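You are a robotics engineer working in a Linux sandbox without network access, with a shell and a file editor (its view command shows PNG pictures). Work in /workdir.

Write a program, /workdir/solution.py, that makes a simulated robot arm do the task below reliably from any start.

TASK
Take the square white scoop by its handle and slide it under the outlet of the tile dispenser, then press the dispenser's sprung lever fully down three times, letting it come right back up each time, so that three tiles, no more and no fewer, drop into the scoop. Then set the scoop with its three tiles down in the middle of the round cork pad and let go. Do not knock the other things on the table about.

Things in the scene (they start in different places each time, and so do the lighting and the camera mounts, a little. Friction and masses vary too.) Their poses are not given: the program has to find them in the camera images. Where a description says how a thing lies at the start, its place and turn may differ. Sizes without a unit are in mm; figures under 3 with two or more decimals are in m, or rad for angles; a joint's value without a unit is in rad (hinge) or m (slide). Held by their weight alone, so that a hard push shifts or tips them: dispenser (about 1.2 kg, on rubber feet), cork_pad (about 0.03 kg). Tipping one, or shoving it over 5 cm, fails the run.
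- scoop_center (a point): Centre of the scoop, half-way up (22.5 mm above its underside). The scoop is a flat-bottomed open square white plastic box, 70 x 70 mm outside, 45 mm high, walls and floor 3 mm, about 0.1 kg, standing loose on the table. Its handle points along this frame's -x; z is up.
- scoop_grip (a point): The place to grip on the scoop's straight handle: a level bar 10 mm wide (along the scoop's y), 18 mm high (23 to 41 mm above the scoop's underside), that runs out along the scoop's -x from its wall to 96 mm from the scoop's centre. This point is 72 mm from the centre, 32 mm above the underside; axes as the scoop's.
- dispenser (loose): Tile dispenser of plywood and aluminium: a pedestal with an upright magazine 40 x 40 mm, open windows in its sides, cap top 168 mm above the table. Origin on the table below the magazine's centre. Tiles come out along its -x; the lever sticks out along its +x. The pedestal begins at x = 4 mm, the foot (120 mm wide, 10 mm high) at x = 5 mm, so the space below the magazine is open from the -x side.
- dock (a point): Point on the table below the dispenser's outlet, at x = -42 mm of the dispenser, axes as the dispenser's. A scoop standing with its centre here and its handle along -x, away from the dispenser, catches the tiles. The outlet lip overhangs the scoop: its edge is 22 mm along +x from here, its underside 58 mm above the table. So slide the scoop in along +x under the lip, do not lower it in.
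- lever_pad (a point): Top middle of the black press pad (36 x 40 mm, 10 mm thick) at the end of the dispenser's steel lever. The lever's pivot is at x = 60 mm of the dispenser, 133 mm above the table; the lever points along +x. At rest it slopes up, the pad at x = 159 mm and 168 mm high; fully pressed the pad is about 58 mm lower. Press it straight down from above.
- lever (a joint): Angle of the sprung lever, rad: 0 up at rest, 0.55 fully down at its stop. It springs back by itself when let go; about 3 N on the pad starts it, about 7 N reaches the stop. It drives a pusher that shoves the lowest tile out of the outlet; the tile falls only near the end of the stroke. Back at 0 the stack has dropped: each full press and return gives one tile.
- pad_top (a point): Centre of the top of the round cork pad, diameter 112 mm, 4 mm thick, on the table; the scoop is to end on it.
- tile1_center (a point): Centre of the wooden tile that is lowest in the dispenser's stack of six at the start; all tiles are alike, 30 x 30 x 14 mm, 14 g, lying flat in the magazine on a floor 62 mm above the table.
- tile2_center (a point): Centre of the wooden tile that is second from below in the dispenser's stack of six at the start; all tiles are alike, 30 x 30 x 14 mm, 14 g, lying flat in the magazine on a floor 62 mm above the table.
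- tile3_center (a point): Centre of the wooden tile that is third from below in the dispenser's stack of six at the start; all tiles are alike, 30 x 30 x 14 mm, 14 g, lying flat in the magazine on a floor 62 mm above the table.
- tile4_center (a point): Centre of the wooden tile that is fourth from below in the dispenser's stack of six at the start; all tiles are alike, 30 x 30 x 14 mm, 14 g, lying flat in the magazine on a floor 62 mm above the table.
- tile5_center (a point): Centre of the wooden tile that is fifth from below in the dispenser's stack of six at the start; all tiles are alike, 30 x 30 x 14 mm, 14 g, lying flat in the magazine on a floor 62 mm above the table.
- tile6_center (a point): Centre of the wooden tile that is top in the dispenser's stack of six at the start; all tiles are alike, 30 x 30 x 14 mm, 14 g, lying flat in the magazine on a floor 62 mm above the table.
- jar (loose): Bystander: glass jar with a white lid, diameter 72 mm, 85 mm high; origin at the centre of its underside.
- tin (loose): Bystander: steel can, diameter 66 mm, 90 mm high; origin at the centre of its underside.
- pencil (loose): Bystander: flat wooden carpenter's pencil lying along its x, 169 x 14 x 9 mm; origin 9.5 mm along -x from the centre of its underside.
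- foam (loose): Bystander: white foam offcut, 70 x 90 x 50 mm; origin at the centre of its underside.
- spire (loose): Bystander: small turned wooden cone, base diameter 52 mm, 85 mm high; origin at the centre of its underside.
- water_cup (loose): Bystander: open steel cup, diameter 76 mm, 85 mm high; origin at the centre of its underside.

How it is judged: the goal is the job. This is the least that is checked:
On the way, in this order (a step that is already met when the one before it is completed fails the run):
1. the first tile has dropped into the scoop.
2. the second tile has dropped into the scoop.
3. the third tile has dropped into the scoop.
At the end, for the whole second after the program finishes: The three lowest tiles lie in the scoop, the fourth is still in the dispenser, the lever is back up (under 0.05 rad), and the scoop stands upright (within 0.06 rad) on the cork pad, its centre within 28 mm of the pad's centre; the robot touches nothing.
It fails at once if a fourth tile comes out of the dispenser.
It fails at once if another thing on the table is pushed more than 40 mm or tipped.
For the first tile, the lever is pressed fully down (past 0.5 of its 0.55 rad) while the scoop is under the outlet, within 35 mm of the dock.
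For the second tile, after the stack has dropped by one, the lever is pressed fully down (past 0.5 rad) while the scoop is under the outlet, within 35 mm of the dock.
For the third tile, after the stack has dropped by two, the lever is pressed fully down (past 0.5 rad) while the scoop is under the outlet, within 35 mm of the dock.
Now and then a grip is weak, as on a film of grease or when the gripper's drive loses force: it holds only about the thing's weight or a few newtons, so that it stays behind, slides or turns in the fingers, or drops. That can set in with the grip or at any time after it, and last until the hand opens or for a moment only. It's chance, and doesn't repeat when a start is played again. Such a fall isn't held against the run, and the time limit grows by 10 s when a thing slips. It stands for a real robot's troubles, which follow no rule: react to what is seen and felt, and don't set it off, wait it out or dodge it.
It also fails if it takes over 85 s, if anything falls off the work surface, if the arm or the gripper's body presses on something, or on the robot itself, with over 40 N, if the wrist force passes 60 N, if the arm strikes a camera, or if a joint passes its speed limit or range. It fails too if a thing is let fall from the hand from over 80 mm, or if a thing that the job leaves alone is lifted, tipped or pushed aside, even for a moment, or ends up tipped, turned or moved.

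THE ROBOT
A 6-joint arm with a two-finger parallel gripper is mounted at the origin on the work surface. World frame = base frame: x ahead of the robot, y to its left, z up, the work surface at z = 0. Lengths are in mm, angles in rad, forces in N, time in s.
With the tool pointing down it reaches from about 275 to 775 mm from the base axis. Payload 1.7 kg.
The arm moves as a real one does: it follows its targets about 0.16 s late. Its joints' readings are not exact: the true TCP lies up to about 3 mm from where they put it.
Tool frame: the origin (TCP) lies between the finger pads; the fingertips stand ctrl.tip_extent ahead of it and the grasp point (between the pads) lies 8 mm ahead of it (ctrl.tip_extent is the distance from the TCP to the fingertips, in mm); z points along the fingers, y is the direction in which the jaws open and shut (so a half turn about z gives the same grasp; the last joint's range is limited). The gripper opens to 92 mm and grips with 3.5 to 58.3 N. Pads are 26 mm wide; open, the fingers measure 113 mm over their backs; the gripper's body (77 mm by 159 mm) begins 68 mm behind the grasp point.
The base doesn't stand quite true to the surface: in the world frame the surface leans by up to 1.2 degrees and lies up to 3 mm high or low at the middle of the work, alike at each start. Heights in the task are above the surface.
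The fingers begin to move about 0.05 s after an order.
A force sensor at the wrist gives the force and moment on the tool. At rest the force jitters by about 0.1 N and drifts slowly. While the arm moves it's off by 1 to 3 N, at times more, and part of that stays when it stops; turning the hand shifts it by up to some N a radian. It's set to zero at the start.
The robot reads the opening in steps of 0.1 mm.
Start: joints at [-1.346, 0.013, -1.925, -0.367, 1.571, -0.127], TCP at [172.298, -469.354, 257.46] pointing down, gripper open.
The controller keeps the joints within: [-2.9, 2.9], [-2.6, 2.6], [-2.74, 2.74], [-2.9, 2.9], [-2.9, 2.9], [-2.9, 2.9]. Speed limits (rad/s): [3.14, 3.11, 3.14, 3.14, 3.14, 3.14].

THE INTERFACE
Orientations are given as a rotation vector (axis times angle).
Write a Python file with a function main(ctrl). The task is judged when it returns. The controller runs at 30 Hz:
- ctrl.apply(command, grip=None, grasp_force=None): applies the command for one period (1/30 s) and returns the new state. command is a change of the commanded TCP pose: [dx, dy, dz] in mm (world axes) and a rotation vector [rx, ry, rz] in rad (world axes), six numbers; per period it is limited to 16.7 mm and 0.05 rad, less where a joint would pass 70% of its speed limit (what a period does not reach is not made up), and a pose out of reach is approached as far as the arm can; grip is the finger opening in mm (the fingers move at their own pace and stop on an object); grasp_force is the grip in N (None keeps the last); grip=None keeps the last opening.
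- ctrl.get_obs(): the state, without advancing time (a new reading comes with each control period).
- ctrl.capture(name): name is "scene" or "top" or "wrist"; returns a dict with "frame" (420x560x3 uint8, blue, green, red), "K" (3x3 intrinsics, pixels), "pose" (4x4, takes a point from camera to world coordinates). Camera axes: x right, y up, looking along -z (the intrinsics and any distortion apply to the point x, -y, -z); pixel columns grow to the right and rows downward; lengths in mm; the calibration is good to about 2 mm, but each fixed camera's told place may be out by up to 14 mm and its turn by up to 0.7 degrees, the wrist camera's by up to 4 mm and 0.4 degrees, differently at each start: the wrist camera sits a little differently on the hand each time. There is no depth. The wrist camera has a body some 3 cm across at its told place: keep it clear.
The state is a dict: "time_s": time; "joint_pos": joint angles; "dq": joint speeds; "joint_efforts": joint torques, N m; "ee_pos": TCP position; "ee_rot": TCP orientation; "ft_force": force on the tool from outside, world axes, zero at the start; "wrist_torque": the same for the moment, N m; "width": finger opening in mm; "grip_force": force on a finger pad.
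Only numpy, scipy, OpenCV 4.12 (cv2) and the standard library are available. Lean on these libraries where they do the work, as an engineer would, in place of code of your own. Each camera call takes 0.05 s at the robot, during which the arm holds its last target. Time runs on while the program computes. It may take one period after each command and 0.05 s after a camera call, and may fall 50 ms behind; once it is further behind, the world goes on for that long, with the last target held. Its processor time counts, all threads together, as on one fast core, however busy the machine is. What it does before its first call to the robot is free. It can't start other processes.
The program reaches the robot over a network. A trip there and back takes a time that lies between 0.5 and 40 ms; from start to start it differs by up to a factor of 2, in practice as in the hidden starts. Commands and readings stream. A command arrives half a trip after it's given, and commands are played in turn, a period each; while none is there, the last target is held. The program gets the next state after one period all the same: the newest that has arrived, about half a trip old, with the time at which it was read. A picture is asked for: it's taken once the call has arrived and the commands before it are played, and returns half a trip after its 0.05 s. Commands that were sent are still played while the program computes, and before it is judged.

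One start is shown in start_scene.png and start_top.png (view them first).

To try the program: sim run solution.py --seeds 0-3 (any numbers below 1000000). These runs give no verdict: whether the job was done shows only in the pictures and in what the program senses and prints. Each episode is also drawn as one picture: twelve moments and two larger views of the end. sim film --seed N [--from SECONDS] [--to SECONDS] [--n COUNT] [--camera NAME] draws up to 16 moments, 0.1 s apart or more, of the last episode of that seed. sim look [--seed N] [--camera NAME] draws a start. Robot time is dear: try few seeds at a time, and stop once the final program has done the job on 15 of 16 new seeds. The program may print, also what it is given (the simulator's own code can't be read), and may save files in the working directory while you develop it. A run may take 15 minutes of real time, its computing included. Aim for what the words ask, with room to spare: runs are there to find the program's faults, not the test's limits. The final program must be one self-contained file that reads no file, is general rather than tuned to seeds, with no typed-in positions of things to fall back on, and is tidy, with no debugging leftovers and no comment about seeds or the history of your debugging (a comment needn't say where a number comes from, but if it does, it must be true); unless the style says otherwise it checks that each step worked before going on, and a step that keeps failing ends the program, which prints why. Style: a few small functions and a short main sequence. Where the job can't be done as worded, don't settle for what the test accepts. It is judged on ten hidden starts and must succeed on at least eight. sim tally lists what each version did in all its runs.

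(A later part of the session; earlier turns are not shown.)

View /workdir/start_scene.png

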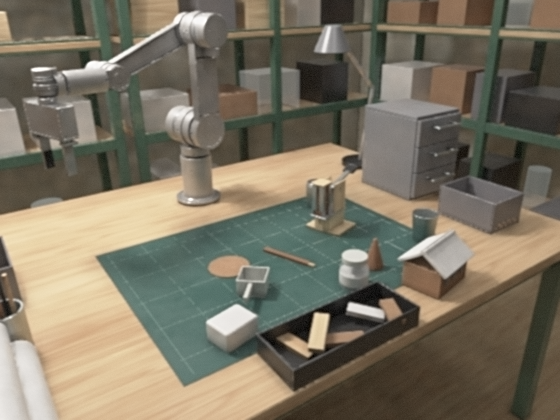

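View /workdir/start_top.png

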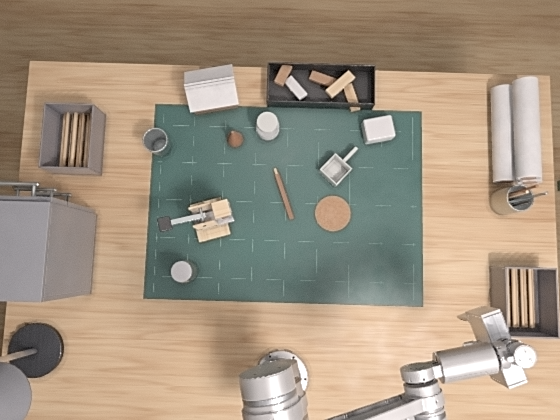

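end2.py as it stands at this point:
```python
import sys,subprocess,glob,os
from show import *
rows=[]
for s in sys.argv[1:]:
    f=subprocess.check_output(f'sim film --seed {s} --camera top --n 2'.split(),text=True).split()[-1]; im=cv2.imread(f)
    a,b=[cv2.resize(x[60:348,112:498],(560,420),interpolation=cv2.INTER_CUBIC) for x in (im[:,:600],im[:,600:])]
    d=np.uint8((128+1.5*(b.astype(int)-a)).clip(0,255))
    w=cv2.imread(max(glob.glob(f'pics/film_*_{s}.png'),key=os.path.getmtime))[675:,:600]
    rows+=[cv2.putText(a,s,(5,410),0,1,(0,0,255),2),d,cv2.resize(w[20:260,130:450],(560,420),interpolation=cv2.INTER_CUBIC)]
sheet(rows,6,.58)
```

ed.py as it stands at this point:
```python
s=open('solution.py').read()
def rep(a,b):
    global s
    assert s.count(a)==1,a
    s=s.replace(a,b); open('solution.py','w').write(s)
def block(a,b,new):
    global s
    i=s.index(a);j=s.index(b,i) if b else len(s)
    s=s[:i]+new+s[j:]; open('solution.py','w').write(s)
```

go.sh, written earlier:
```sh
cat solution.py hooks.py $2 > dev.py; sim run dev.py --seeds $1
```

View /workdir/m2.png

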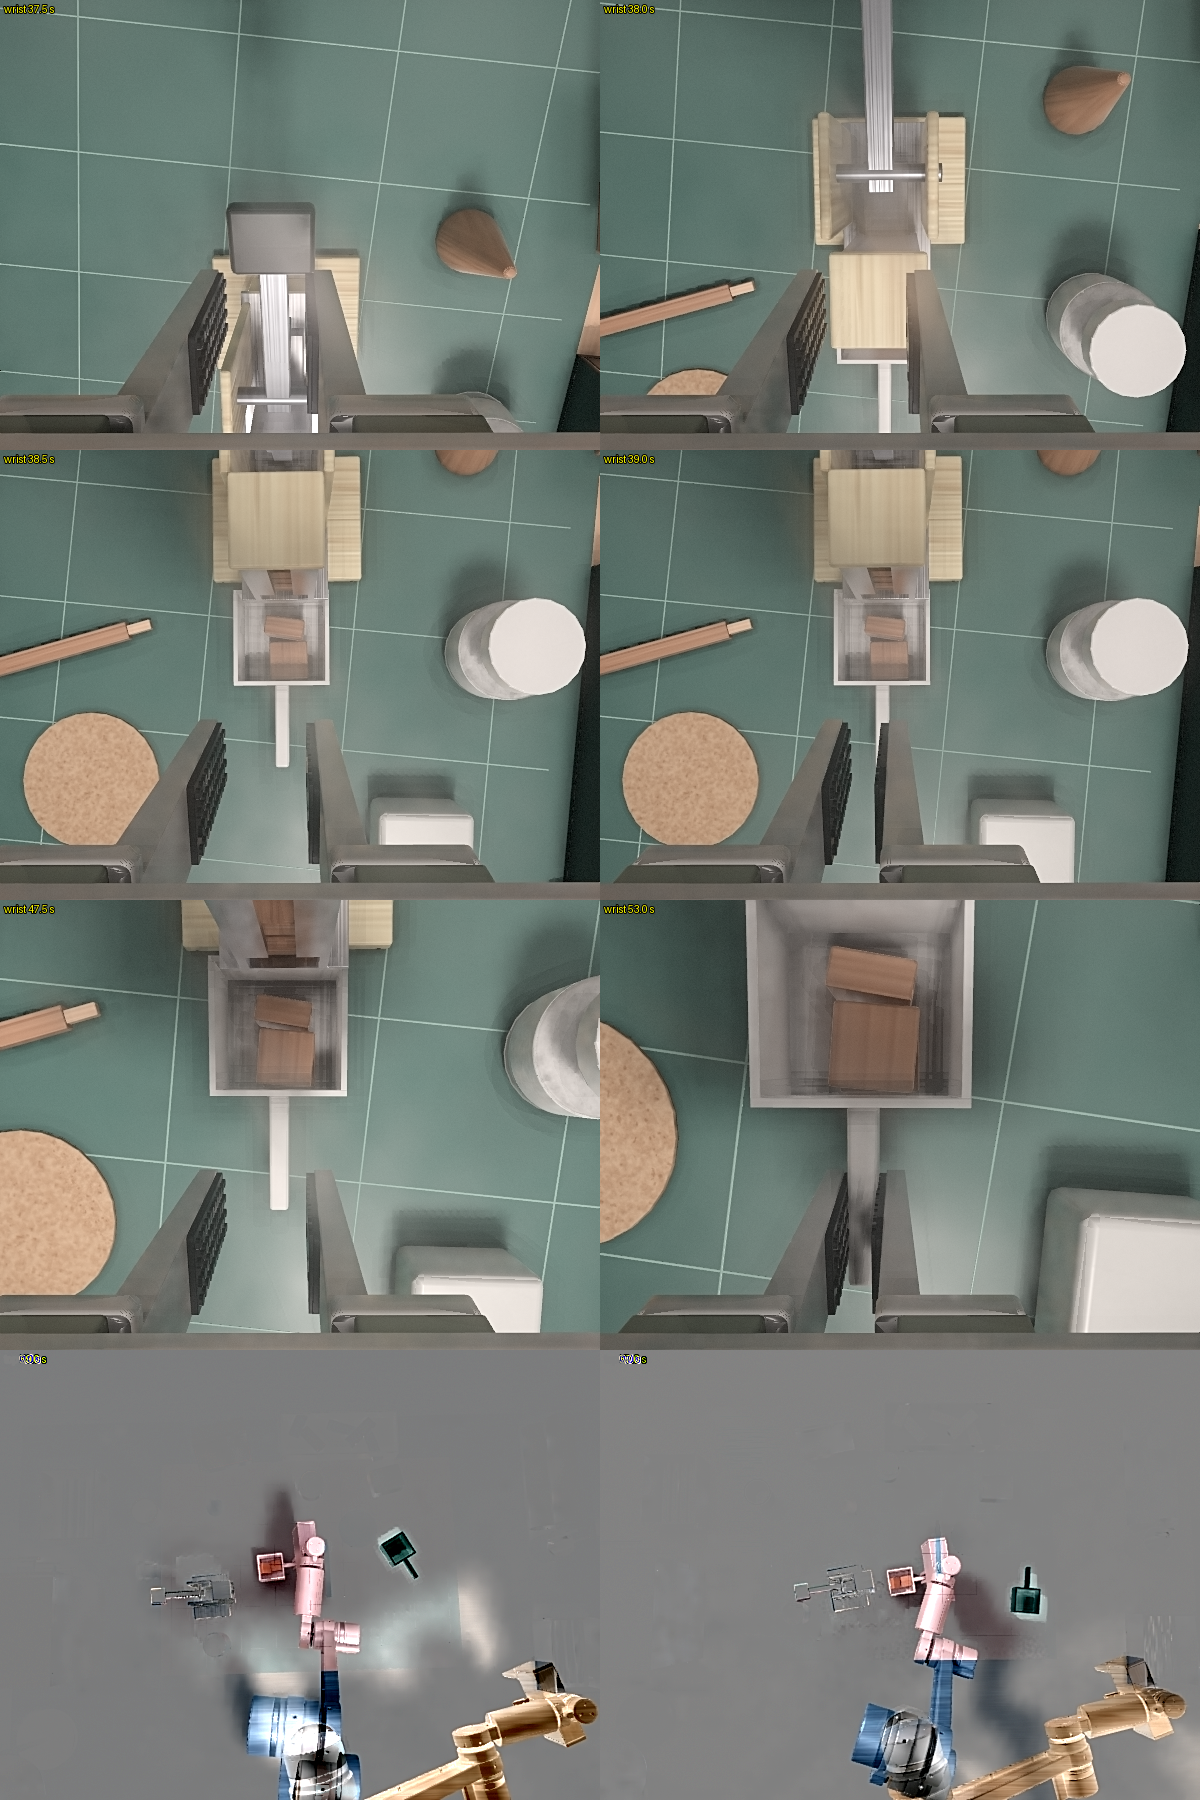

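```bash
cd /workdir; cat > t13.py <<'E'
import subprocess,cv2,numpy as np
def f(a): return cv2.imread(subprocess.check_output(('sim film '+a).split(),text=True).split()[-1])
def cmp(t0,t1):
    im=np.float32(f(f'--seed 301 --camera wrist --from {t0} --to {t1} --n 2')); a,b=im[120:260,212:352],im[120:260,812:952]
    w=cv2.findTransformECC(a[...,0].copy(),b[...,0].copy(),np.eye(2,3,dtype=np.float32),cv2.MOTION_AFFINE)[1]
    b=cv2.warpAffine(b,w,(140,140),flags=cv2.WARP_INVERSE_MAP|cv2.INTER_CUBIC)
    a,b=[cv2.GaussianBlur(cv2.resize(x[35:106,31:109],(61,55)),(0,0),1) for x in(a,b)]
    print(t0,t1,((abs(a-b).max(2)>18)&(b[...,2]>1.25*b[...,0])).sum(),w[:,2])
cmp(38.8,46.3);cmp(38.6,38.9)
E
python3 t13.py
```

```text
38.8 46.3 311 [0.02600621 0.14151022]
38.6 38.9 0 [-0.18649879  0.02601975]
```

```bash
cd /workdir; sim run solution.py --seeds 308-315 | grep -v -E 'drawn|printed'; python3 end2.py $(seq 308 315); md5sum solution.py; sim tally
```

View /workdir/m.png

```text
seed 308: ran (66.09 s, 1.89 s of it while the program computed)
  peaks (forces smoothed over 0.04 s; joint_speed as a share of its limit): {'wrist_N': 12.69, 'joint_speed': 0.53}
    A tile dropped into the scoop after a stroke of 58 mm.
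    A tile dropped into the scoop after a stroke of 58 mm.
    A tile dropped into the scoop after a stroke of 59 mm.
    Done: three tiles dropped into the scoop, which stands on the cork pad.
seed 309: ran (70.6 s, 2.0 s of it while the program computed)
  peaks (forces smoothed over 0.04 s; joint_speed as a share of its limit): {'wrist_N': 14.6, 'joint_speed': 0.47}
    Setting the scoop down: the grip has gone weak.
    A tile dropped into the scoop after a stroke of 58 mm.
    A tile dropped into the scoop after a stroke of 59 mm.
    A tile dropped into the scoop after a stroke of 58 mm.
    Done: three tiles dropped into the scoop, which stands on the cork pad.
seed 310: ran (63.52 s, 1.75 s of it while the program computed)
  peaks (forces smoothed over 0.04 s; joint_speed as a share of its limit): {'wrist_N': 11.48, 'joint_speed': 0.34}
    A tile dropped into the scoop after a stroke of 59 mm.
    A tile dropped into the scoop after a stroke of 59 mm.
    A tile dropped into the scoop after a stroke of 59 mm.
    Done: three tiles dropped into the scoop, which stands on the cork pad.
seed 311: ran (64.26 s, 2.35 s of it while the program computed)
  peaks (forces smoothed over 0.04 s; joint_speed as a share of its limit): {'wrist_N': 12.39, 'joint_speed': 0.39}
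    A tile dropped into the scoop after a stroke of 58 mm.
    A tile dropped into the scoop after a stroke of 58 mm.
    A tile dropped into the scoop after a stroke of 59 mm.
    Done: three tiles dropped into the scoop, which stands on the cork pad.
seed 312: ran (65.96 s, 1.78 s of it while the program computed)
  peaks (forces smoothed over 0.04 s; joint_speed as a share of its limit): {'wrist_N': 13.79, 'joint_speed': 0.43}
    Setting the scoop down: it has moved in the fingers.
    A tile dropped into the scoop after a stroke of 58 mm.
    A tile dropped into the scoop after a stroke of 58 mm.
    A tile dropped into the scoop after a stroke of 58 mm.
    Done: three tiles dropped into the scoop, which stands on the cork pad.
seed 313: ran (70.01 s, 1.79 s of it while the program computed)
  peaks (forces smoothed over 0.04 s; joint_speed as a share of its limit): {'wrist_N': 12.28, 'joint_speed': 0.42}
    Setting the scoop down: the grip has gone weak.
    A tile dropped into the scoop after a stroke of 59 mm.
    A tile dropped into the scoop after a stroke of 59 mm.
    A tile dropped into the scoop after a stroke of 59 mm.
    Setting the scoop down: the grip has gone weak.
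    Done: three tiles dropped into the scoop, which stands on the cork pad.
seed 314: ran (73.38 s, 1.86 s of it while the program computed)
  peaks (forces smoothed over 0.04 s; joint_speed as a share of its limit): {'wrist_N': 12.73, 'joint_speed': 0.63}
    A tile dropped into the scoop after a stroke of 58 mm.
    A tile dropped into the scoop after a stroke of 58 mm.
    No tile came out after a stroke of 59 mm.
    A tile dropped into the scoop after a stroke of 59 mm.
    Done: three tiles dropped into the scoop, which stands on the cork pad.
seed 315: ran (65.29 s, 2.02 s of it while the program computed)
  peaks (forces smoothed over 0.04 s; joint_speed as a share of its limit): {'wrist_N': 15.78, 'joint_speed': 0.41}
    A tile dropped into the scoop after a stroke of 57 mm.
    A tile dropped into the scoop after a stroke of 57 mm.
    A tile dropped into the scoop after a stroke of 57 mm.
    Done: three tiles dropped into the scoop, which stands on the cork pad.
8 run
dbba002264c95b1e901336ded26f388e  solution.py
version 1, probe.py: 1 runs, on seeds 0; peak wrist force 1 N, highest fall 0 mm, largest shift of a thing to be left alone 0 mm
version 2, probe.py: 1 runs, on seeds 0; peak wrist force 14 N, highest fall 20 mm, largest shift of a thing to be left alone 42 mm
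version 3, dev.py: 3 runs, on seeds 0-1,20; peak wrist force 13 N, highest fall 25 mm, largest shift of a thing to be left alone 42 mm
version 4, dev.py: 4 runs, on seeds 35,46,63,69; peak wrist force 15 N, highest fall 26 mm, largest shift of a thing to be left alone 42 mm
version 5, dev.py: 4 runs, on seeds 100-103; peak wrist force 13 N, highest fall 24 mm, largest shift of a thing to be left alone 42 mm
version 6, solution.py: 6 runs, on seeds 104-109; peak wrist force 20 N, highest fall 20 mm, largest shift of a thing to be left alone 42 mm
version 7, dev.py: 2 runs, on seeds 69,106; peak wrist force 3 N, highest fall 0 mm, largest shift of a thing to be left alone 0 mm
version 8, dev.py: 2 runs, on seeds 69,106; peak wrist force 15 N, highest fall 20 mm, largest shift of a thing to be left alone 42 mm
version 9, dev.py: 1 runs, on seeds 106; peak wrist force 14 N, highest fall 16 mm, largest shift of a thing to be left alone 42 mm
version 10, solution.py: 8 runs, on seeds 200-207; peak wrist force 14 N, highest fall 25 mm, largest shift of a thing to be left alone 42 mm
version 11, dev.py: 4 runs, on seeds 200,204,206-207; peak wrist force 13 N, highest fall 25 mm, largest shift of a thing to be left alone 42 mm
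version 12, solution.py as it stands: 16 runs, on seeds 300-315; peak wrist force 16 N, highest fall 25 mm, largest shift of a thing to be left alone 56 mm
```

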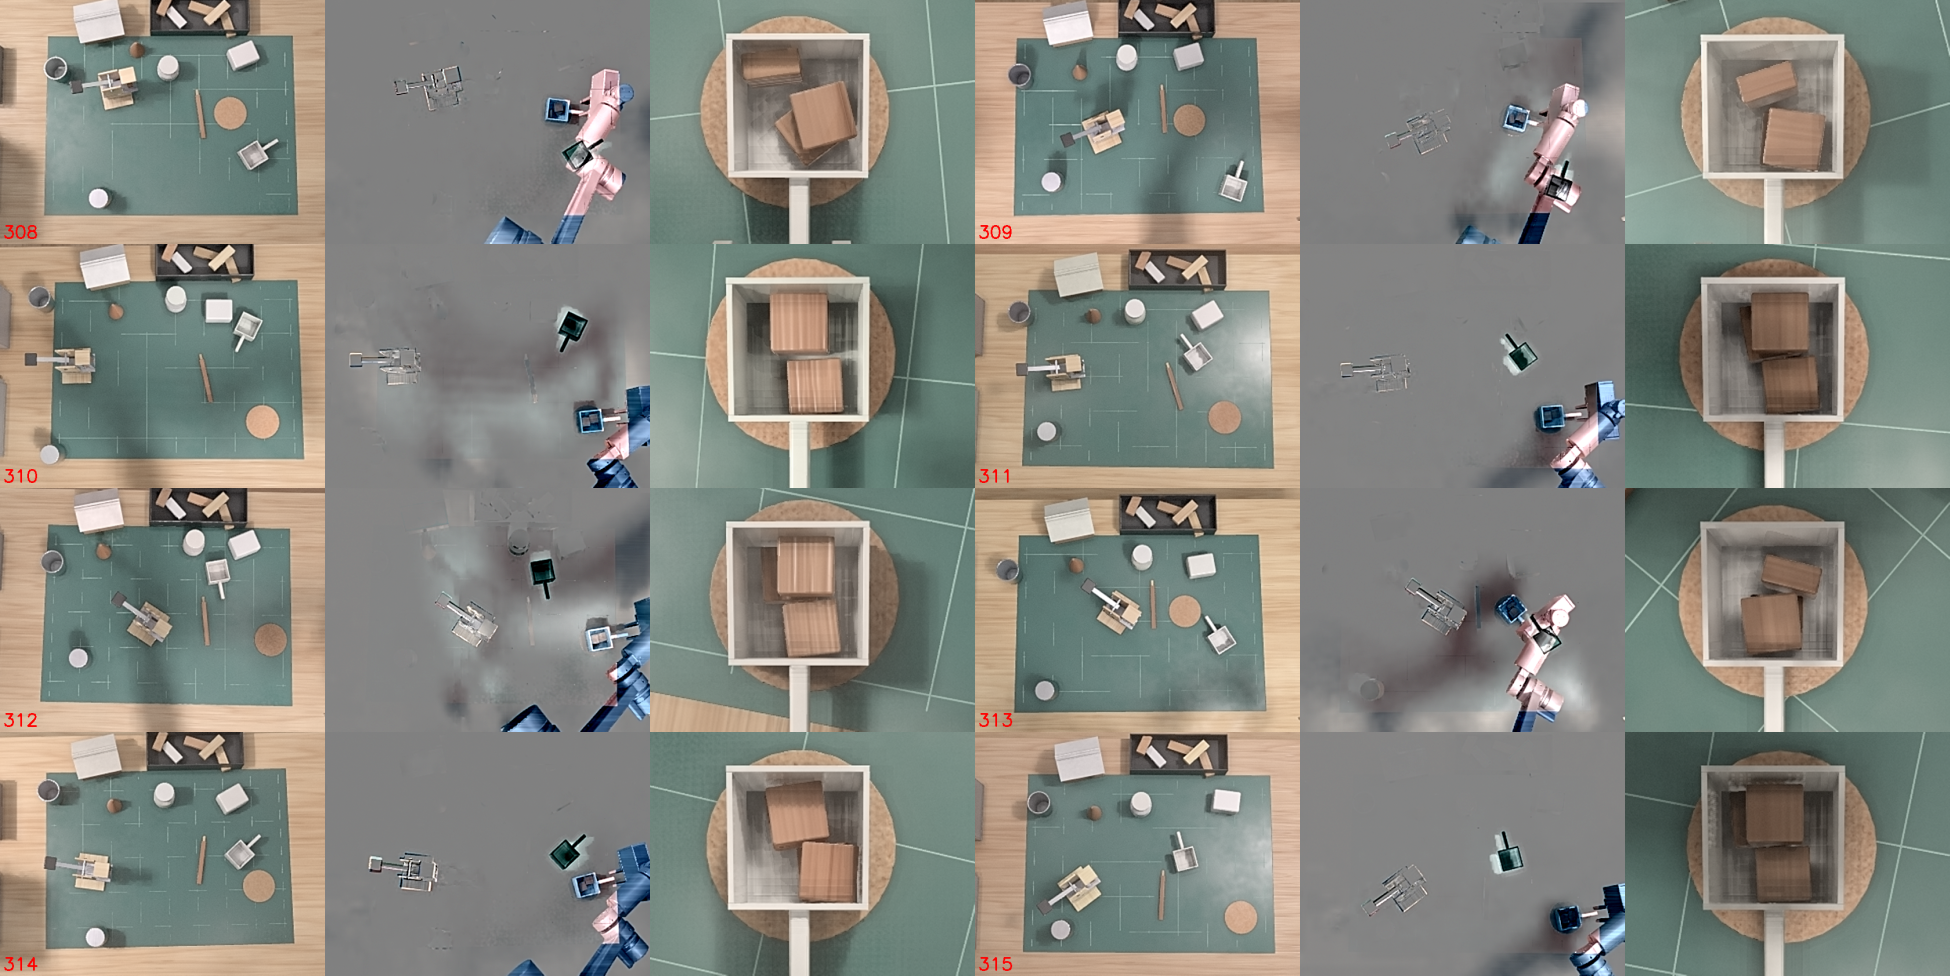

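```bash
cd /workdir; cat > t13.py <<'E'
import subprocess,cv2,numpy as np
def f(a): return cv2.imread(subprocess.check_output(('sim film '+a).split(),text=True).split()[-1])
cv2.imwrite('m2.png',np.vstack([f('--seed 314 --camera wrist --from 40.5 --to 44 --n 12'),f('--seed 314 --camera wrist --from 48 --to 51.5 --n 12')]))
E
python3 t13.py
```

View /workdir/m2.png

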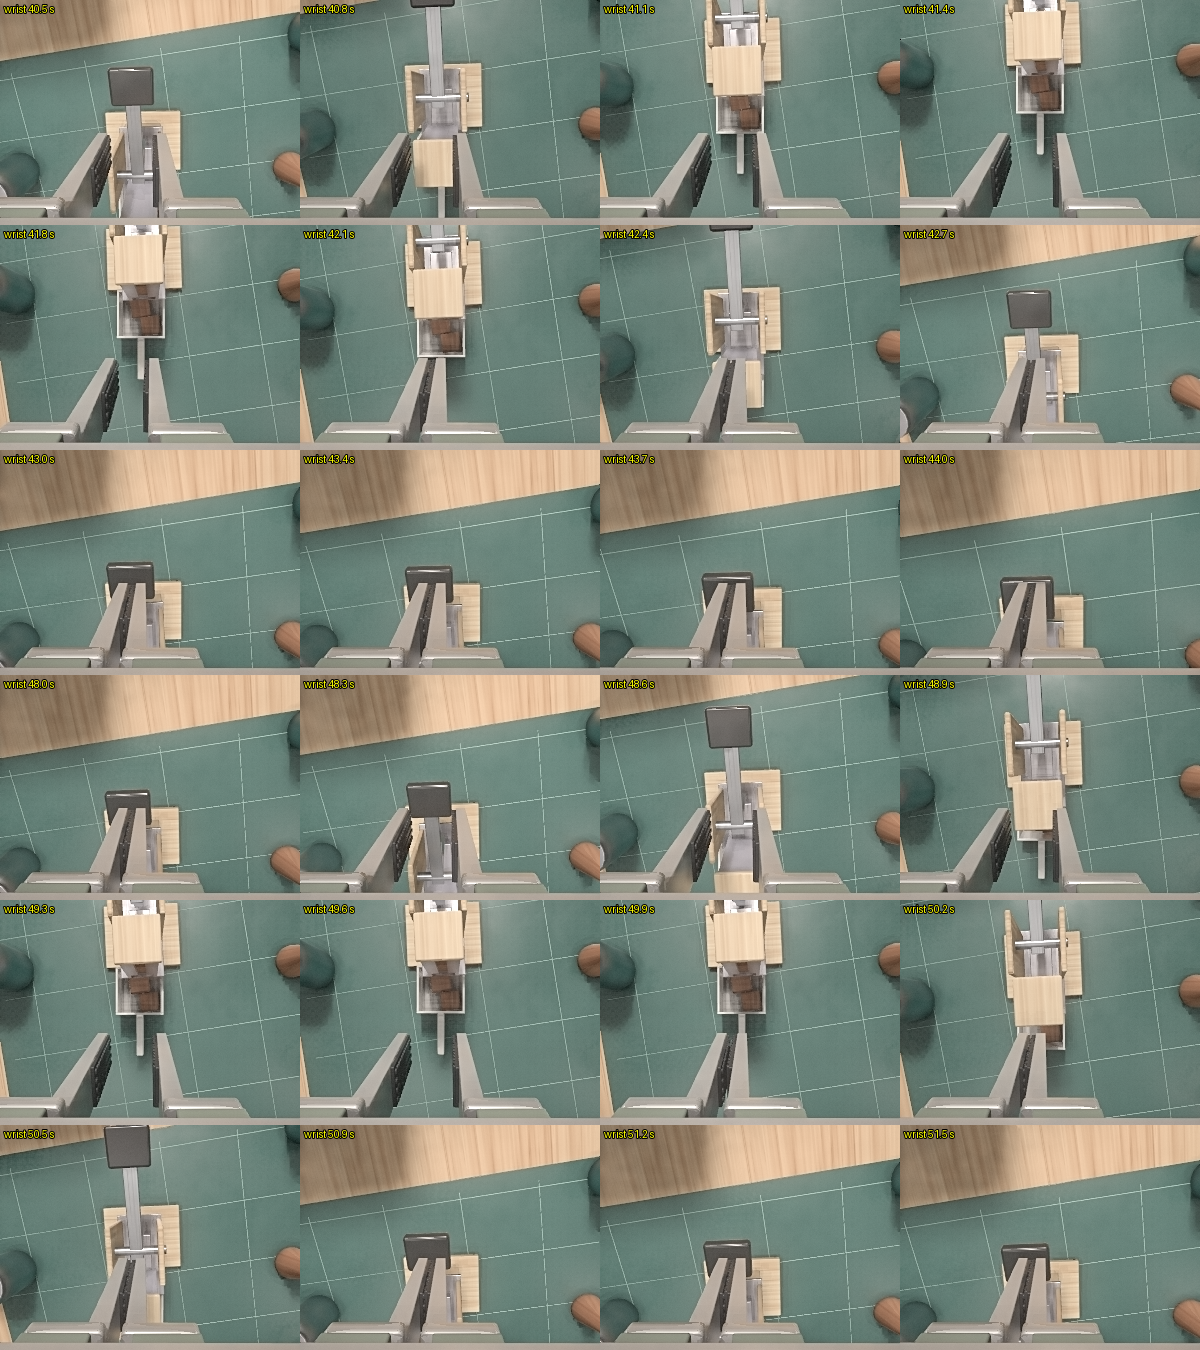

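```bash
cd /workdir; cat > t13.py <<'E'
import subprocess,cv2,numpy as np
def f(a): return cv2.imread(subprocess.check_output(('sim film '+a).split(),text=True).split()[-1])
def cmp(s,t0,t1,y):
    im=np.float32(f(f'--seed {s} --camera wrist --from {t0} --to {t1} --n 2')); a,b=im[y:y+140,212:352],im[y:y+140,812:952]
    m=np.zeros((140,140),np.uint8);m[40:]=1
    w=cv2.findTransformECC(a[...,0].copy(),b[...,0].copy(),np.eye(2,3,dtype=np.float32),cv2.MOTION_EUCLIDEAN,(3,50,1e-4),m)[1]
    b=cv2.warpAffine(b,w,(140,140),flags=cv2.WARP_INVERSE_MAP|cv2.INTER_CUBIC)
    a,b=[cv2.GaussianBlur(cv2.resize(x[35:106,31:109],(61,55)),(0,0),1) for x in(a,b)]
    wood=b[...,2]>1.25*b[...,0]
    print(s,t0,t1,'old',((abs(a-b).max(2)>18)&wood).sum(),'relative',[int(((abs(a-b)[...,2]>k*b[...,2])&wood).sum()) for k in(.06,.08,.1)])
cmp(314,41.6,49.6,112);cmp(314,49.45,49.8,112);cmp(301,38.8,46.3,120);cmp(301,38.6,38.9,120)
E
python3 t13.py
```

```text
314 41.6 49.6 old 70 relative [662, 458, 283]
314 49.45 49.8 old 4 relative [263, 150, 74]
301 38.8 46.3 old 312 relative [494, 379, 321]
301 38.6 38.9 old 0 relative [0, 0, 0]
```

```bash
cd /workdir; python3 - <<'E'
from ed import *
block('def dispense_tile','# -------------------------------------------------------------------- task','''def dispense_tile(arm, dispenser, scoop, before):
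    """Get one tile into the scoop; returns the new picture of its inside.

    Only a short stroke that gave nothing is repeated: a second full one could give a tile too many.
    """
    for _ in range(2):
        stroke = press_lever(arm, dispenser)
        after = bowl_picture(arm, dispenser, scoop)
        blue, _, red = cv2.split(after)
        arrived = np.sum((abs(red - before[..., 2]) > 0.08 * red) & (red > 1.25 * blue)) > 60
        if stroke > LEVER_UP - LEVER_DOWN - 8:
            if not arrived:
                raise Failure("no new tile shows in the scoop after a full stroke")
            print(f"A tile dropped into the scoop after a stroke of {stroke:.0f} mm.")
            return after
        if arrived:
            break
    raise Failure(f"the lever made a stroke of only {stroke:.0f} mm")


''')
E
sim run solution.py --seeds 314 | tee o.txt | grep -v -E 'drawn|printed'; grep -q Done o.txt && sim run solution.py --seeds 400-407 | grep -v -E 'drawn|printed'; python3 end2.py $(seq 400 407)
```

View /workdir/m.png

```text
seed 314: ran (74.32 s, 2.22 s of it while the program computed)
  peaks (forces smoothed over 0.04 s; joint_speed as a share of its limit): {'wrist_N': 12.23, 'joint_speed': 0.63}
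    Setting the scoop down: its weight is gone.
    A tile dropped into the scoop after a stroke of 58 mm.
    A tile dropped into the scoop after a stroke of 58 mm.
    A tile dropped into the scoop after a stroke of 59 mm.
    Done: three tiles dropped into the scoop, which stands on the cork pad.
1 run
seed 400: ran (60.3 s, 2.18 s of it while the program computed)
  peaks (forces smoothed over 0.04 s; joint_speed as a share of its limit): {'wrist_N': 12.65, 'joint_speed': 0.39}
    A tile dropped into the scoop after a stroke of 57 mm.
    A tile dropped into the scoop after a stroke of 58 mm.
    A tile dropped into the scoop after a stroke of 58 mm.
    Done: three tiles dropped into the scoop, which stands on the cork pad.
seed 401: ran (61.44 s, 2.56 s of it while the program computed)
  peaks (forces smoothed over 0.04 s; joint_speed as a share of its limit): {'wrist_N': 13.66, 'joint_speed': 0.3}
    A tile dropped into the scoop after a stroke of 59 mm.
    A tile dropped into the scoop after a stroke of 60 mm.
    A tile dropped into the scoop after a stroke of 59 mm.
    Done: three tiles dropped into the scoop, which stands on the cork pad.
seed 402: ran (66.58 s, 1.78 s of it while the program computed)
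  peaks (forces smoothed over 0.04 s; joint_speed as a share of its limit): {'wrist_N': 12.86, 'joint_speed': 0.34}
    A tile dropped into the scoop after a stroke of 56 mm.
    A tile dropped into the scoop after a stroke of 58 mm.
    A tile dropped into the scoop after a stroke of 57 mm.
    Setting the scoop down: the grip has gone weak.
    Setting the scoop down: the grip has gone weak.
    Done: three tiles dropped into the scoop, which stands on the cork pad.
seed 403: ran (69.96 s, 3.1 s of it while the program computed)
  peaks (forces smoothed over 0.04 s; joint_speed as a share of its limit): {'wrist_N': 13.41, 'joint_speed': 0.36}
    A tile dropped into the scoop after a stroke of 58 mm.
    A tile dropped into the scoop after a stroke of 59 mm.
    A tile dropped into the scoop after a stroke of 59 mm.
    Setting the scoop down: it has moved in the fingers.
    Done: three tiles dropped into the scoop, which stands on the cork pad.
seed 404: ran (58.68 s, 1.52 s of it while the program computed)
  peaks (forces smoothed over 0.04 s; joint_speed as a share of its limit): {'wrist_N': 13.93, 'joint_speed': 0.31}
    A tile dropped into the scoop after a stroke of 59 mm.
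    A tile dropped into the scoop after a stroke of 59 mm.
    A tile dropped into the scoop after a stroke of 59 mm.
    Done: three tiles dropped into the scoop, which stands on the cork pad.
seed 405: ran (64.57 s, 1.75 s of it while the program computed)
  peaks (forces smoothed over 0.04 s; joint_speed as a share of its limit): {'wrist_N': 12.94, 'joint_speed': 0.45}
    A tile dropped into the scoop after a stroke of 57 mm.
    A tile dropped into the scoop after a stroke of 57 mm.
    A tile dropped into the scoop after a stroke of 57 mm.
    Done: three tiles dropped into the scoop, which stands on the cork pad.
seed 406: ran (65.35 s, 1.98 s of it while the program computed)
  peaks (forces smoothed over 0.04 s; joint_speed as a share of its limit): {'wrist_N': 13.51, 'joint_speed': 0.41}
    A tile dropped into the scoop after a stroke of 58 mm.
    A tile dropped into the scoop after a stroke of 59 mm.
    A tile dropped into the scoop after a stroke of 59 mm.
    Setting the scoop down: the grip has gone weak.
    Done: three tiles dropped into the scoop, which stands on the cork pad.
seed 407: ran (64.93 s, 2.04 s of it while the program computed)
  peaks (forces smoothed over 0.04 s; joint_speed as a share of its limit): {'wrist_N': 14.29, 'joint_speed': 0.57}
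    A tile dropped into the scoop after a stroke of 59 mm.
    A tile dropped into the scoop after a stroke of 59 mm.
    A tile dropped into the scoop after a stroke of 59 mm.
    Done: three tiles dropped into the scoop, which stands on the cork pad.
8 run
```

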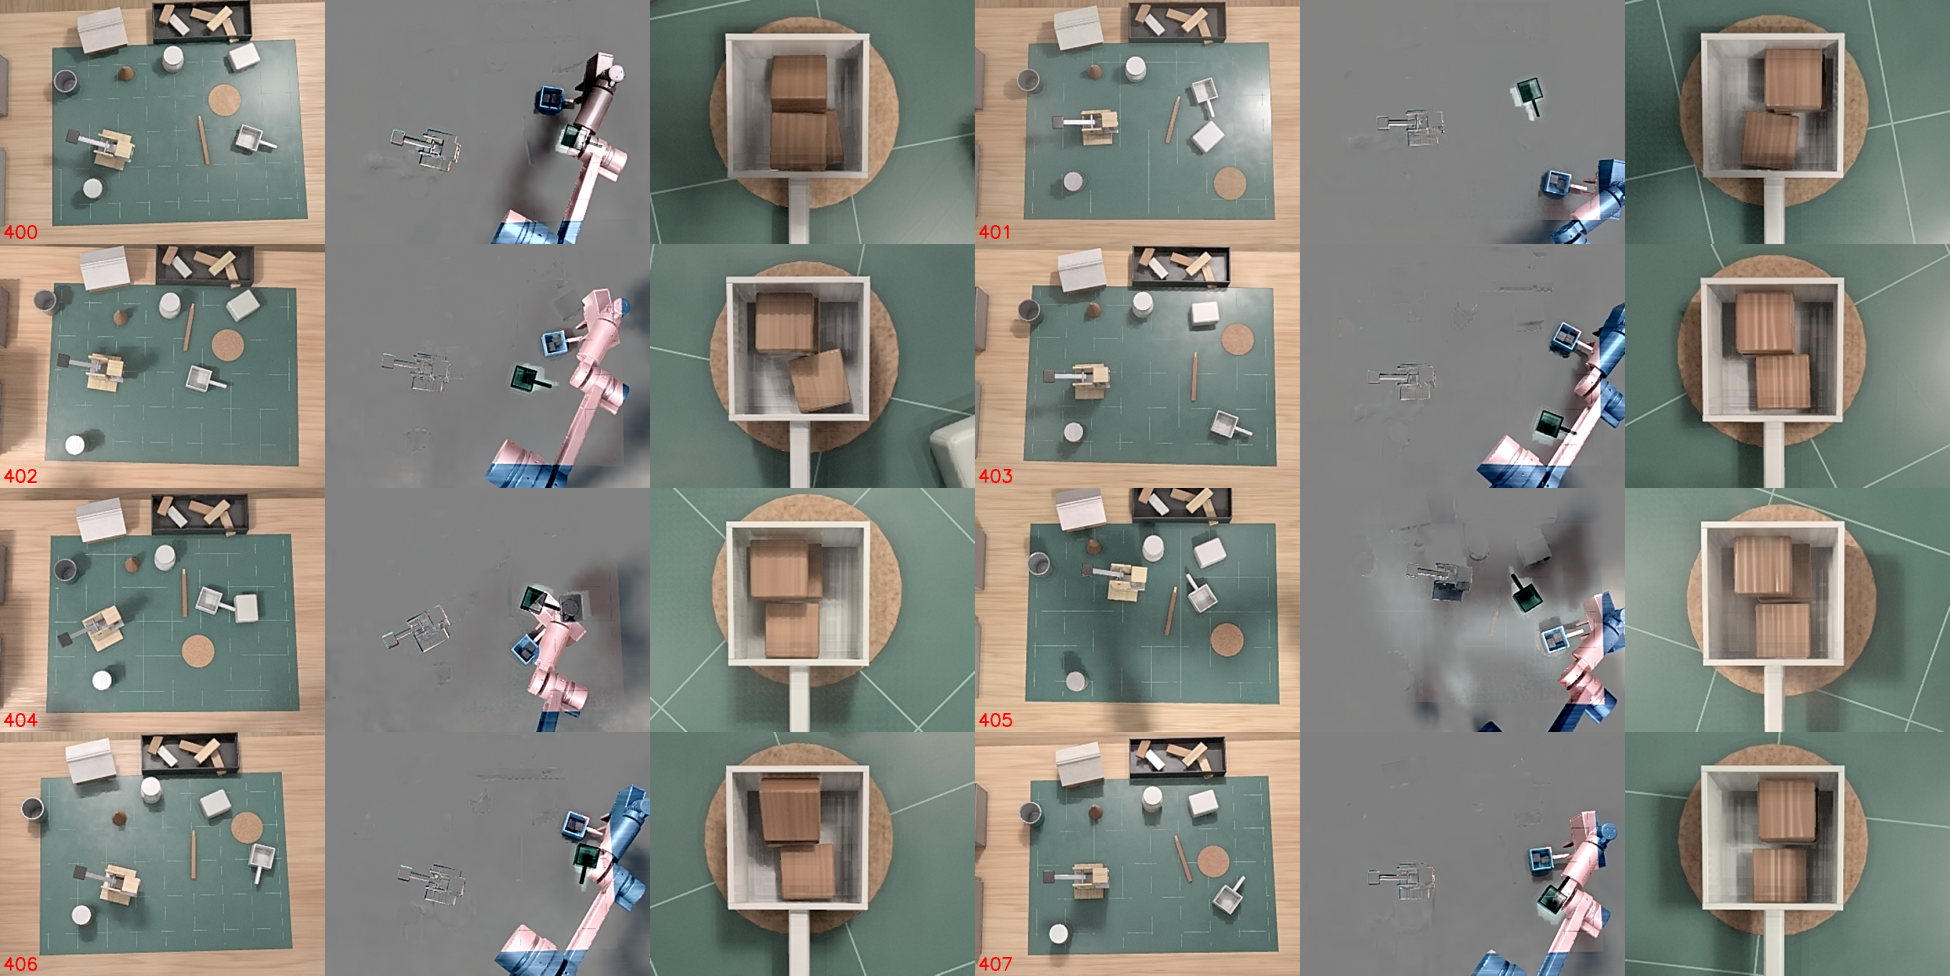

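```bash
cd /workdir; sim run solution.py --seeds 408-415 | grep -v -E 'drawn|printed'; python3 end2.py $(seq 408 415); sim tally | tail -1; python3 - <<'E'
import subprocess,cv2,numpy as np
def f(a): return cv2.imread(subprocess.check_output(('sim film '+a).split(),text=True).split()[-1])
d=[]
for s,t in((404,43),(407,45)):
    im=f(f'--seed {s} --camera top --from 0 --to {t} --n 2'); d.append(np.uint8((128+1.5*(im[:,600:].astype(int)-im[:,:600])).clip(0,255)))
cv2.imwrite('/workdir/m2.png',np.vstack([np.hstack(d),f('--seed 404 --camera wrist --from 52 --to 57 --n 8')]))
E
```

View /workdir/m.png

View /workdir/m2.png

```text
seed 408: ran (62.67 s, 2.48 s of it while the program computed)
  peaks (forces smoothed over 0.04 s; joint_speed as a share of its limit): {'wrist_N': 13.25, 'joint_speed': 0.56}
    A tile dropped into the scoop after a stroke of 57 mm.
    A tile dropped into the scoop after a stroke of 57 mm.
    A tile dropped into the scoop after a stroke of 57 mm.
    Done: three tiles dropped into the scoop, which stands on the cork pad.
seed 409: ran (70.33 s, 2.29 s of it while the program computed)
  peaks (forces smoothed over 0.04 s; joint_speed as a share of its limit): {'wrist_N': 13.55, 'joint_speed': 0.45}
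    Setting the scoop down: the grip has gone weak.
    A tile dropped into the scoop after a stroke of 56 mm.
    A tile dropped into the scoop after a stroke of 56 mm.
    A tile dropped into the scoop after a stroke of 56 mm.
    Done: three tiles dropped into the scoop, which stands on the cork pad.
seed 410: ran (58.26 s, 1.95 s of it while the program computed)
  peaks (forces smoothed over 0.04 s; joint_speed as a share of its limit): {'wrist_N': 13.32, 'joint_speed': 0.41}
    A tile dropped into the scoop after a stroke of 55 mm.
    A tile dropped into the scoop after a stroke of 56 mm.
    A tile dropped into the scoop after a stroke of 56 mm.
    Done: three tiles dropped into the scoop, which stands on the cork pad.
seed 411: ran (67.74 s, 2.4 s of it while the program computed)
  peaks (forces smoothed over 0.04 s; joint_speed as a share of its limit): {'wrist_N': 14.65, 'joint_speed': 0.31}
    Setting the scoop down: the grip has gone weak.
    A tile dropped into the scoop after a stroke of 57 mm.
    A tile dropped into the scoop after a stroke of 57 mm.
    A tile dropped into the scoop after a stroke of 57 mm.
    Done: three tiles dropped into the scoop, which stands on the cork pad.
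seed 412: ran (72.39 s, 1.83 s of it while the program computed)
  peaks (forces smoothed over 0.04 s; joint_speed as a share of its limit): {'wrist_N': 12.09, 'joint_speed': 0.4}
    A tile dropped into the scoop after a stroke of 58 mm.
    A tile dropped into the scoop after a stroke of 58 mm.
    A tile dropped into the scoop after a stroke of 59 mm.
    Setting the scoop down: the grip has gone weak.
    Done: three tiles dropped into the scoop, which stands on the cork pad.
seed 413: ran (65.79 s, 1.93 s of it while the program computed)
  peaks (forces smoothed over 0.04 s; joint_speed as a share of its limit): {'wrist_N': 12.85, 'joint_speed': 0.29}
    Setting the scoop down: the grip has gone weak.
    A tile dropped into the scoop after a stroke of 58 mm.
    A tile dropped into the scoop after a stroke of 58 mm.
    A tile dropped into the scoop after a stroke of 58 mm.
    Done: three tiles dropped into the scoop, which stands on the cork pad.
seed 414: ran (62.01 s, 1.53 s of it while the program computed)
  peaks (forces smoothed over 0.04 s; joint_speed as a share of its limit): {'wrist_N': 13.68, 'joint_speed': 0.4}
    A tile dropped into the scoop after a stroke of 57 mm.
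    A tile dropped into the scoop after a stroke of 58 mm.
    A tile dropped into the scoop after a stroke of 58 mm.
    Done: three tiles dropped into the scoop, which stands on the cork pad.
seed 415: ran (65.35 s, 2.37 s of it while the program computed)
  peaks (forces smoothed over 0.04 s; joint_speed as a share of its limit): {'wrist_N': 12.85, 'joint_speed': 0.46}
    A tile dropped into the scoop after a stroke of 59 mm.
    A tile dropped into the scoop after a stroke of 59 mm.
    A tile dropped into the scoop after a stroke of 59 mm.
    Done: three tiles dropped into the scoop, which stands on the cork pad.
8 run
version 13, solution.py as it stands: 17 runs, on seeds 314,400-415; peak wrist force 15 N, highest fall 26 mm, largest shift of a thing to be left alone 42 mm
```

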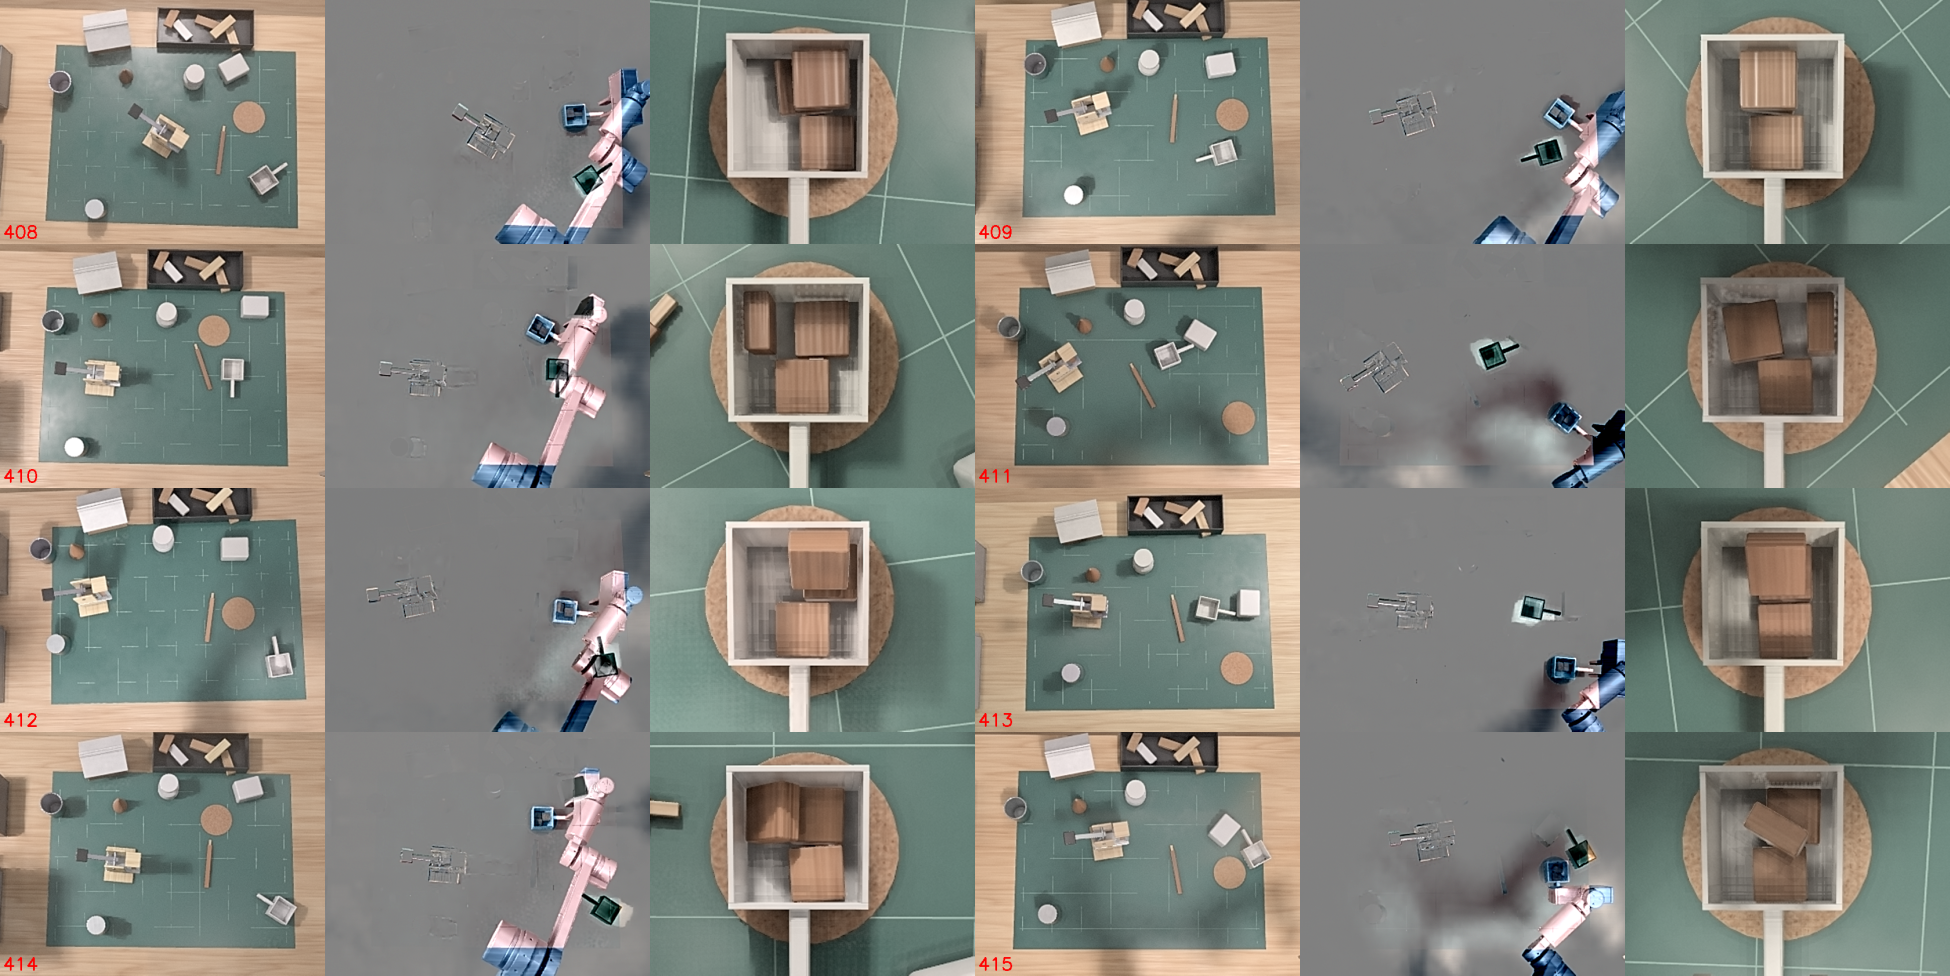

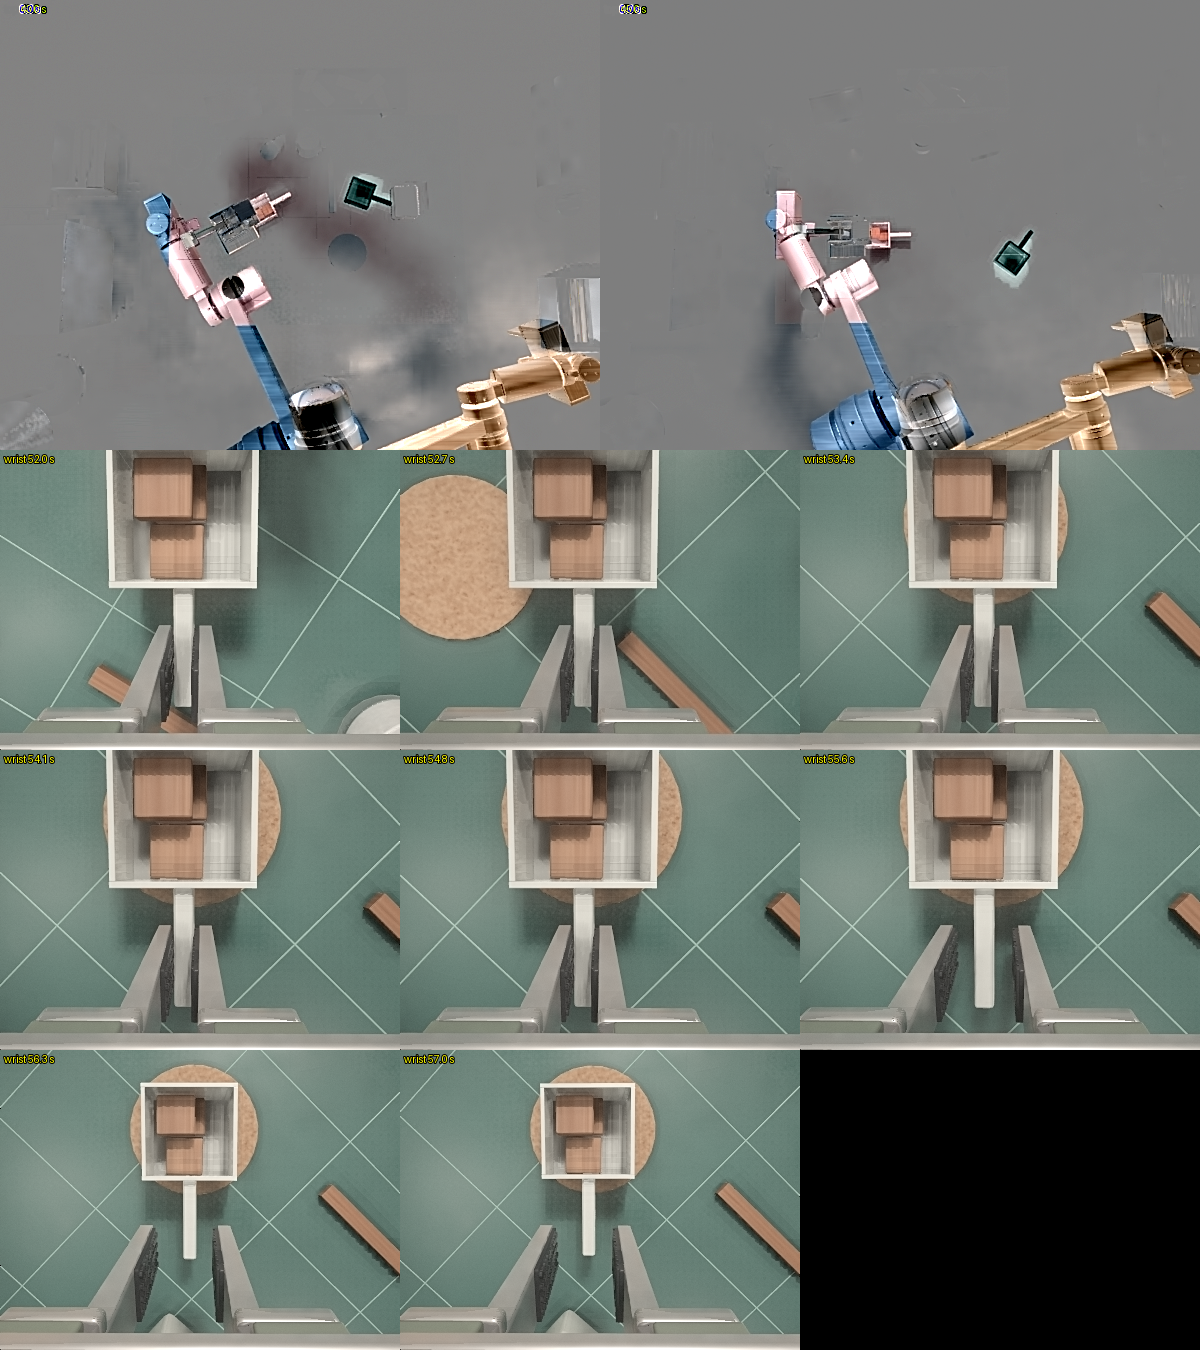

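```bash
cd /workdir; python3 - <<'E'
import subprocess,cv2,numpy as np
def f(a): return cv2.imread(subprocess.check_output(('sim film '+a).split(),text=True).split()[-1])
im=np.float32(f('--seed 404 --camera top --from 0 --to 43 --n 2'))[...,2]
a,b=im[175:228,393:428].copy(),im[175:228,993:1028].copy()
print('404 foam shift mm',2.85*cv2.findTransformECC(a,b,np.eye(2,3,dtype=np.float32),cv2.MOTION_TRANSLATION)[1][:,2])
r=[]
for s in(407,410,414):
    im=f(f'--seed {s} --camera scene --n 2'); r.append(np.vstack([im[:,600:],np.uint8((128+1.5*(im[:,600:].astype(int)-im[:,:600])).clip(0,255))]))
cv2.imwrite('m2.png',np.hstack(r))
E
mkdir -p dev; mv t[0-9]*.py v*.py probe.py dev.py hooks.py ed.py end*.py show.py go.sh looks.txt o.txt d dev/; rm -rf __pycache__; grep -n -i -E 'seed|pickle|open\(' solution.py; wc -l solution.py
```

View /workdir/m2.png

```text
404 foam shift mm [ 1.1827979  -0.25381994]
677 solution.py
```

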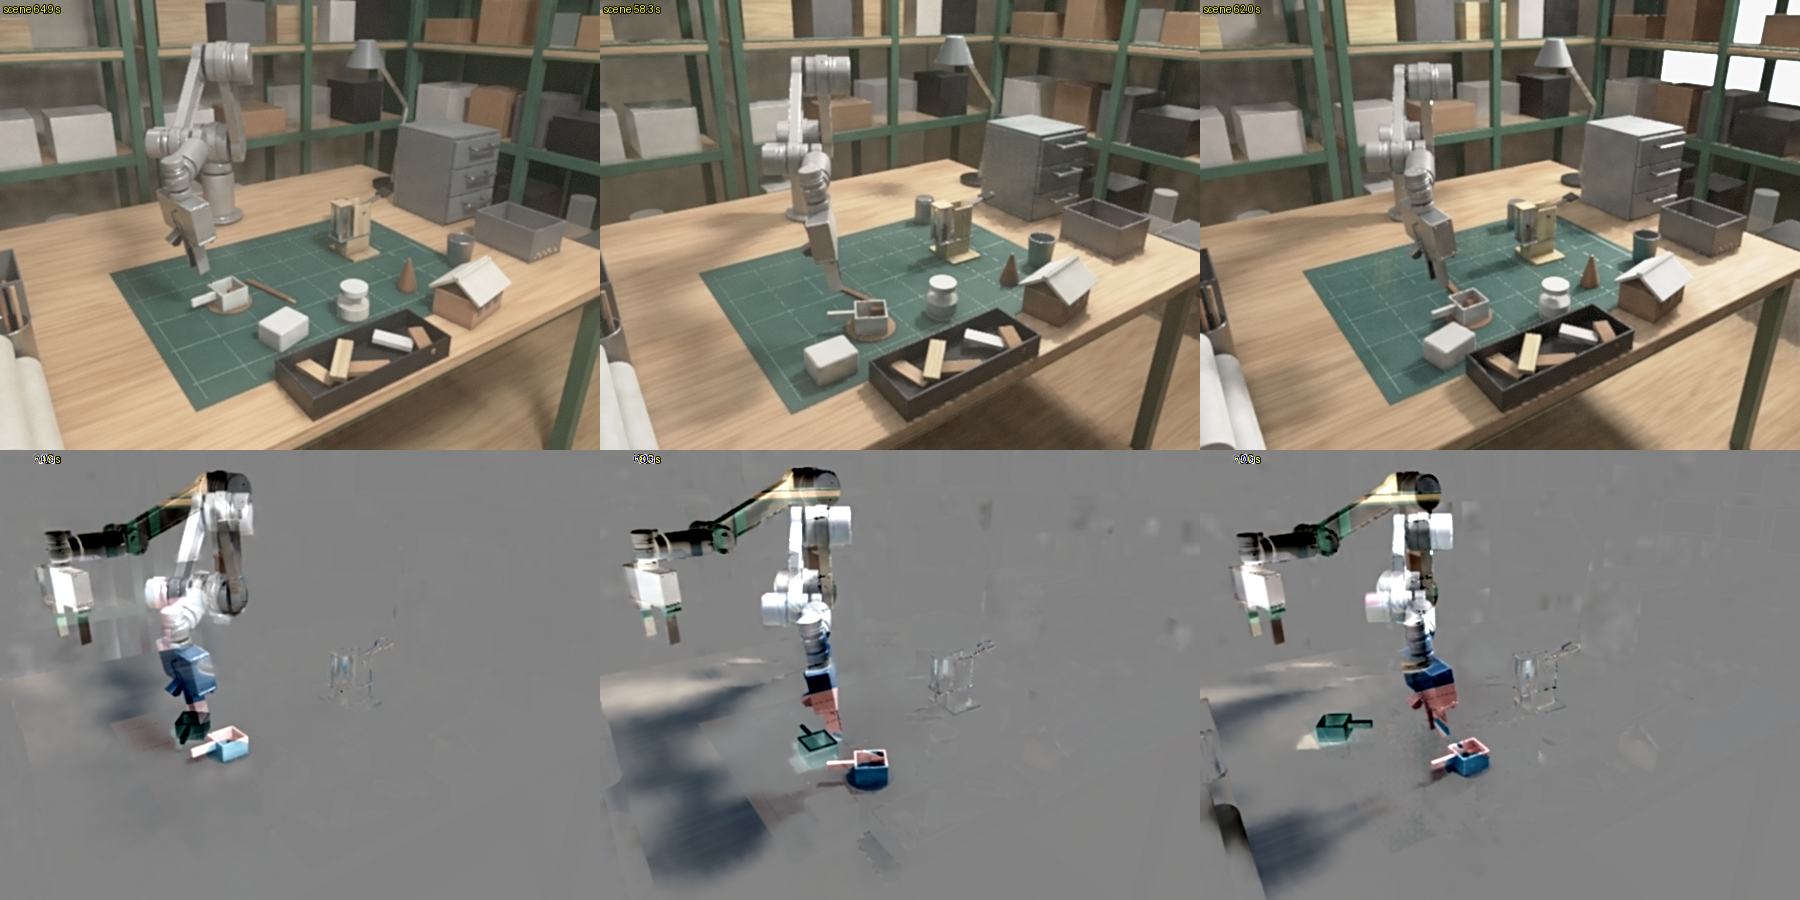

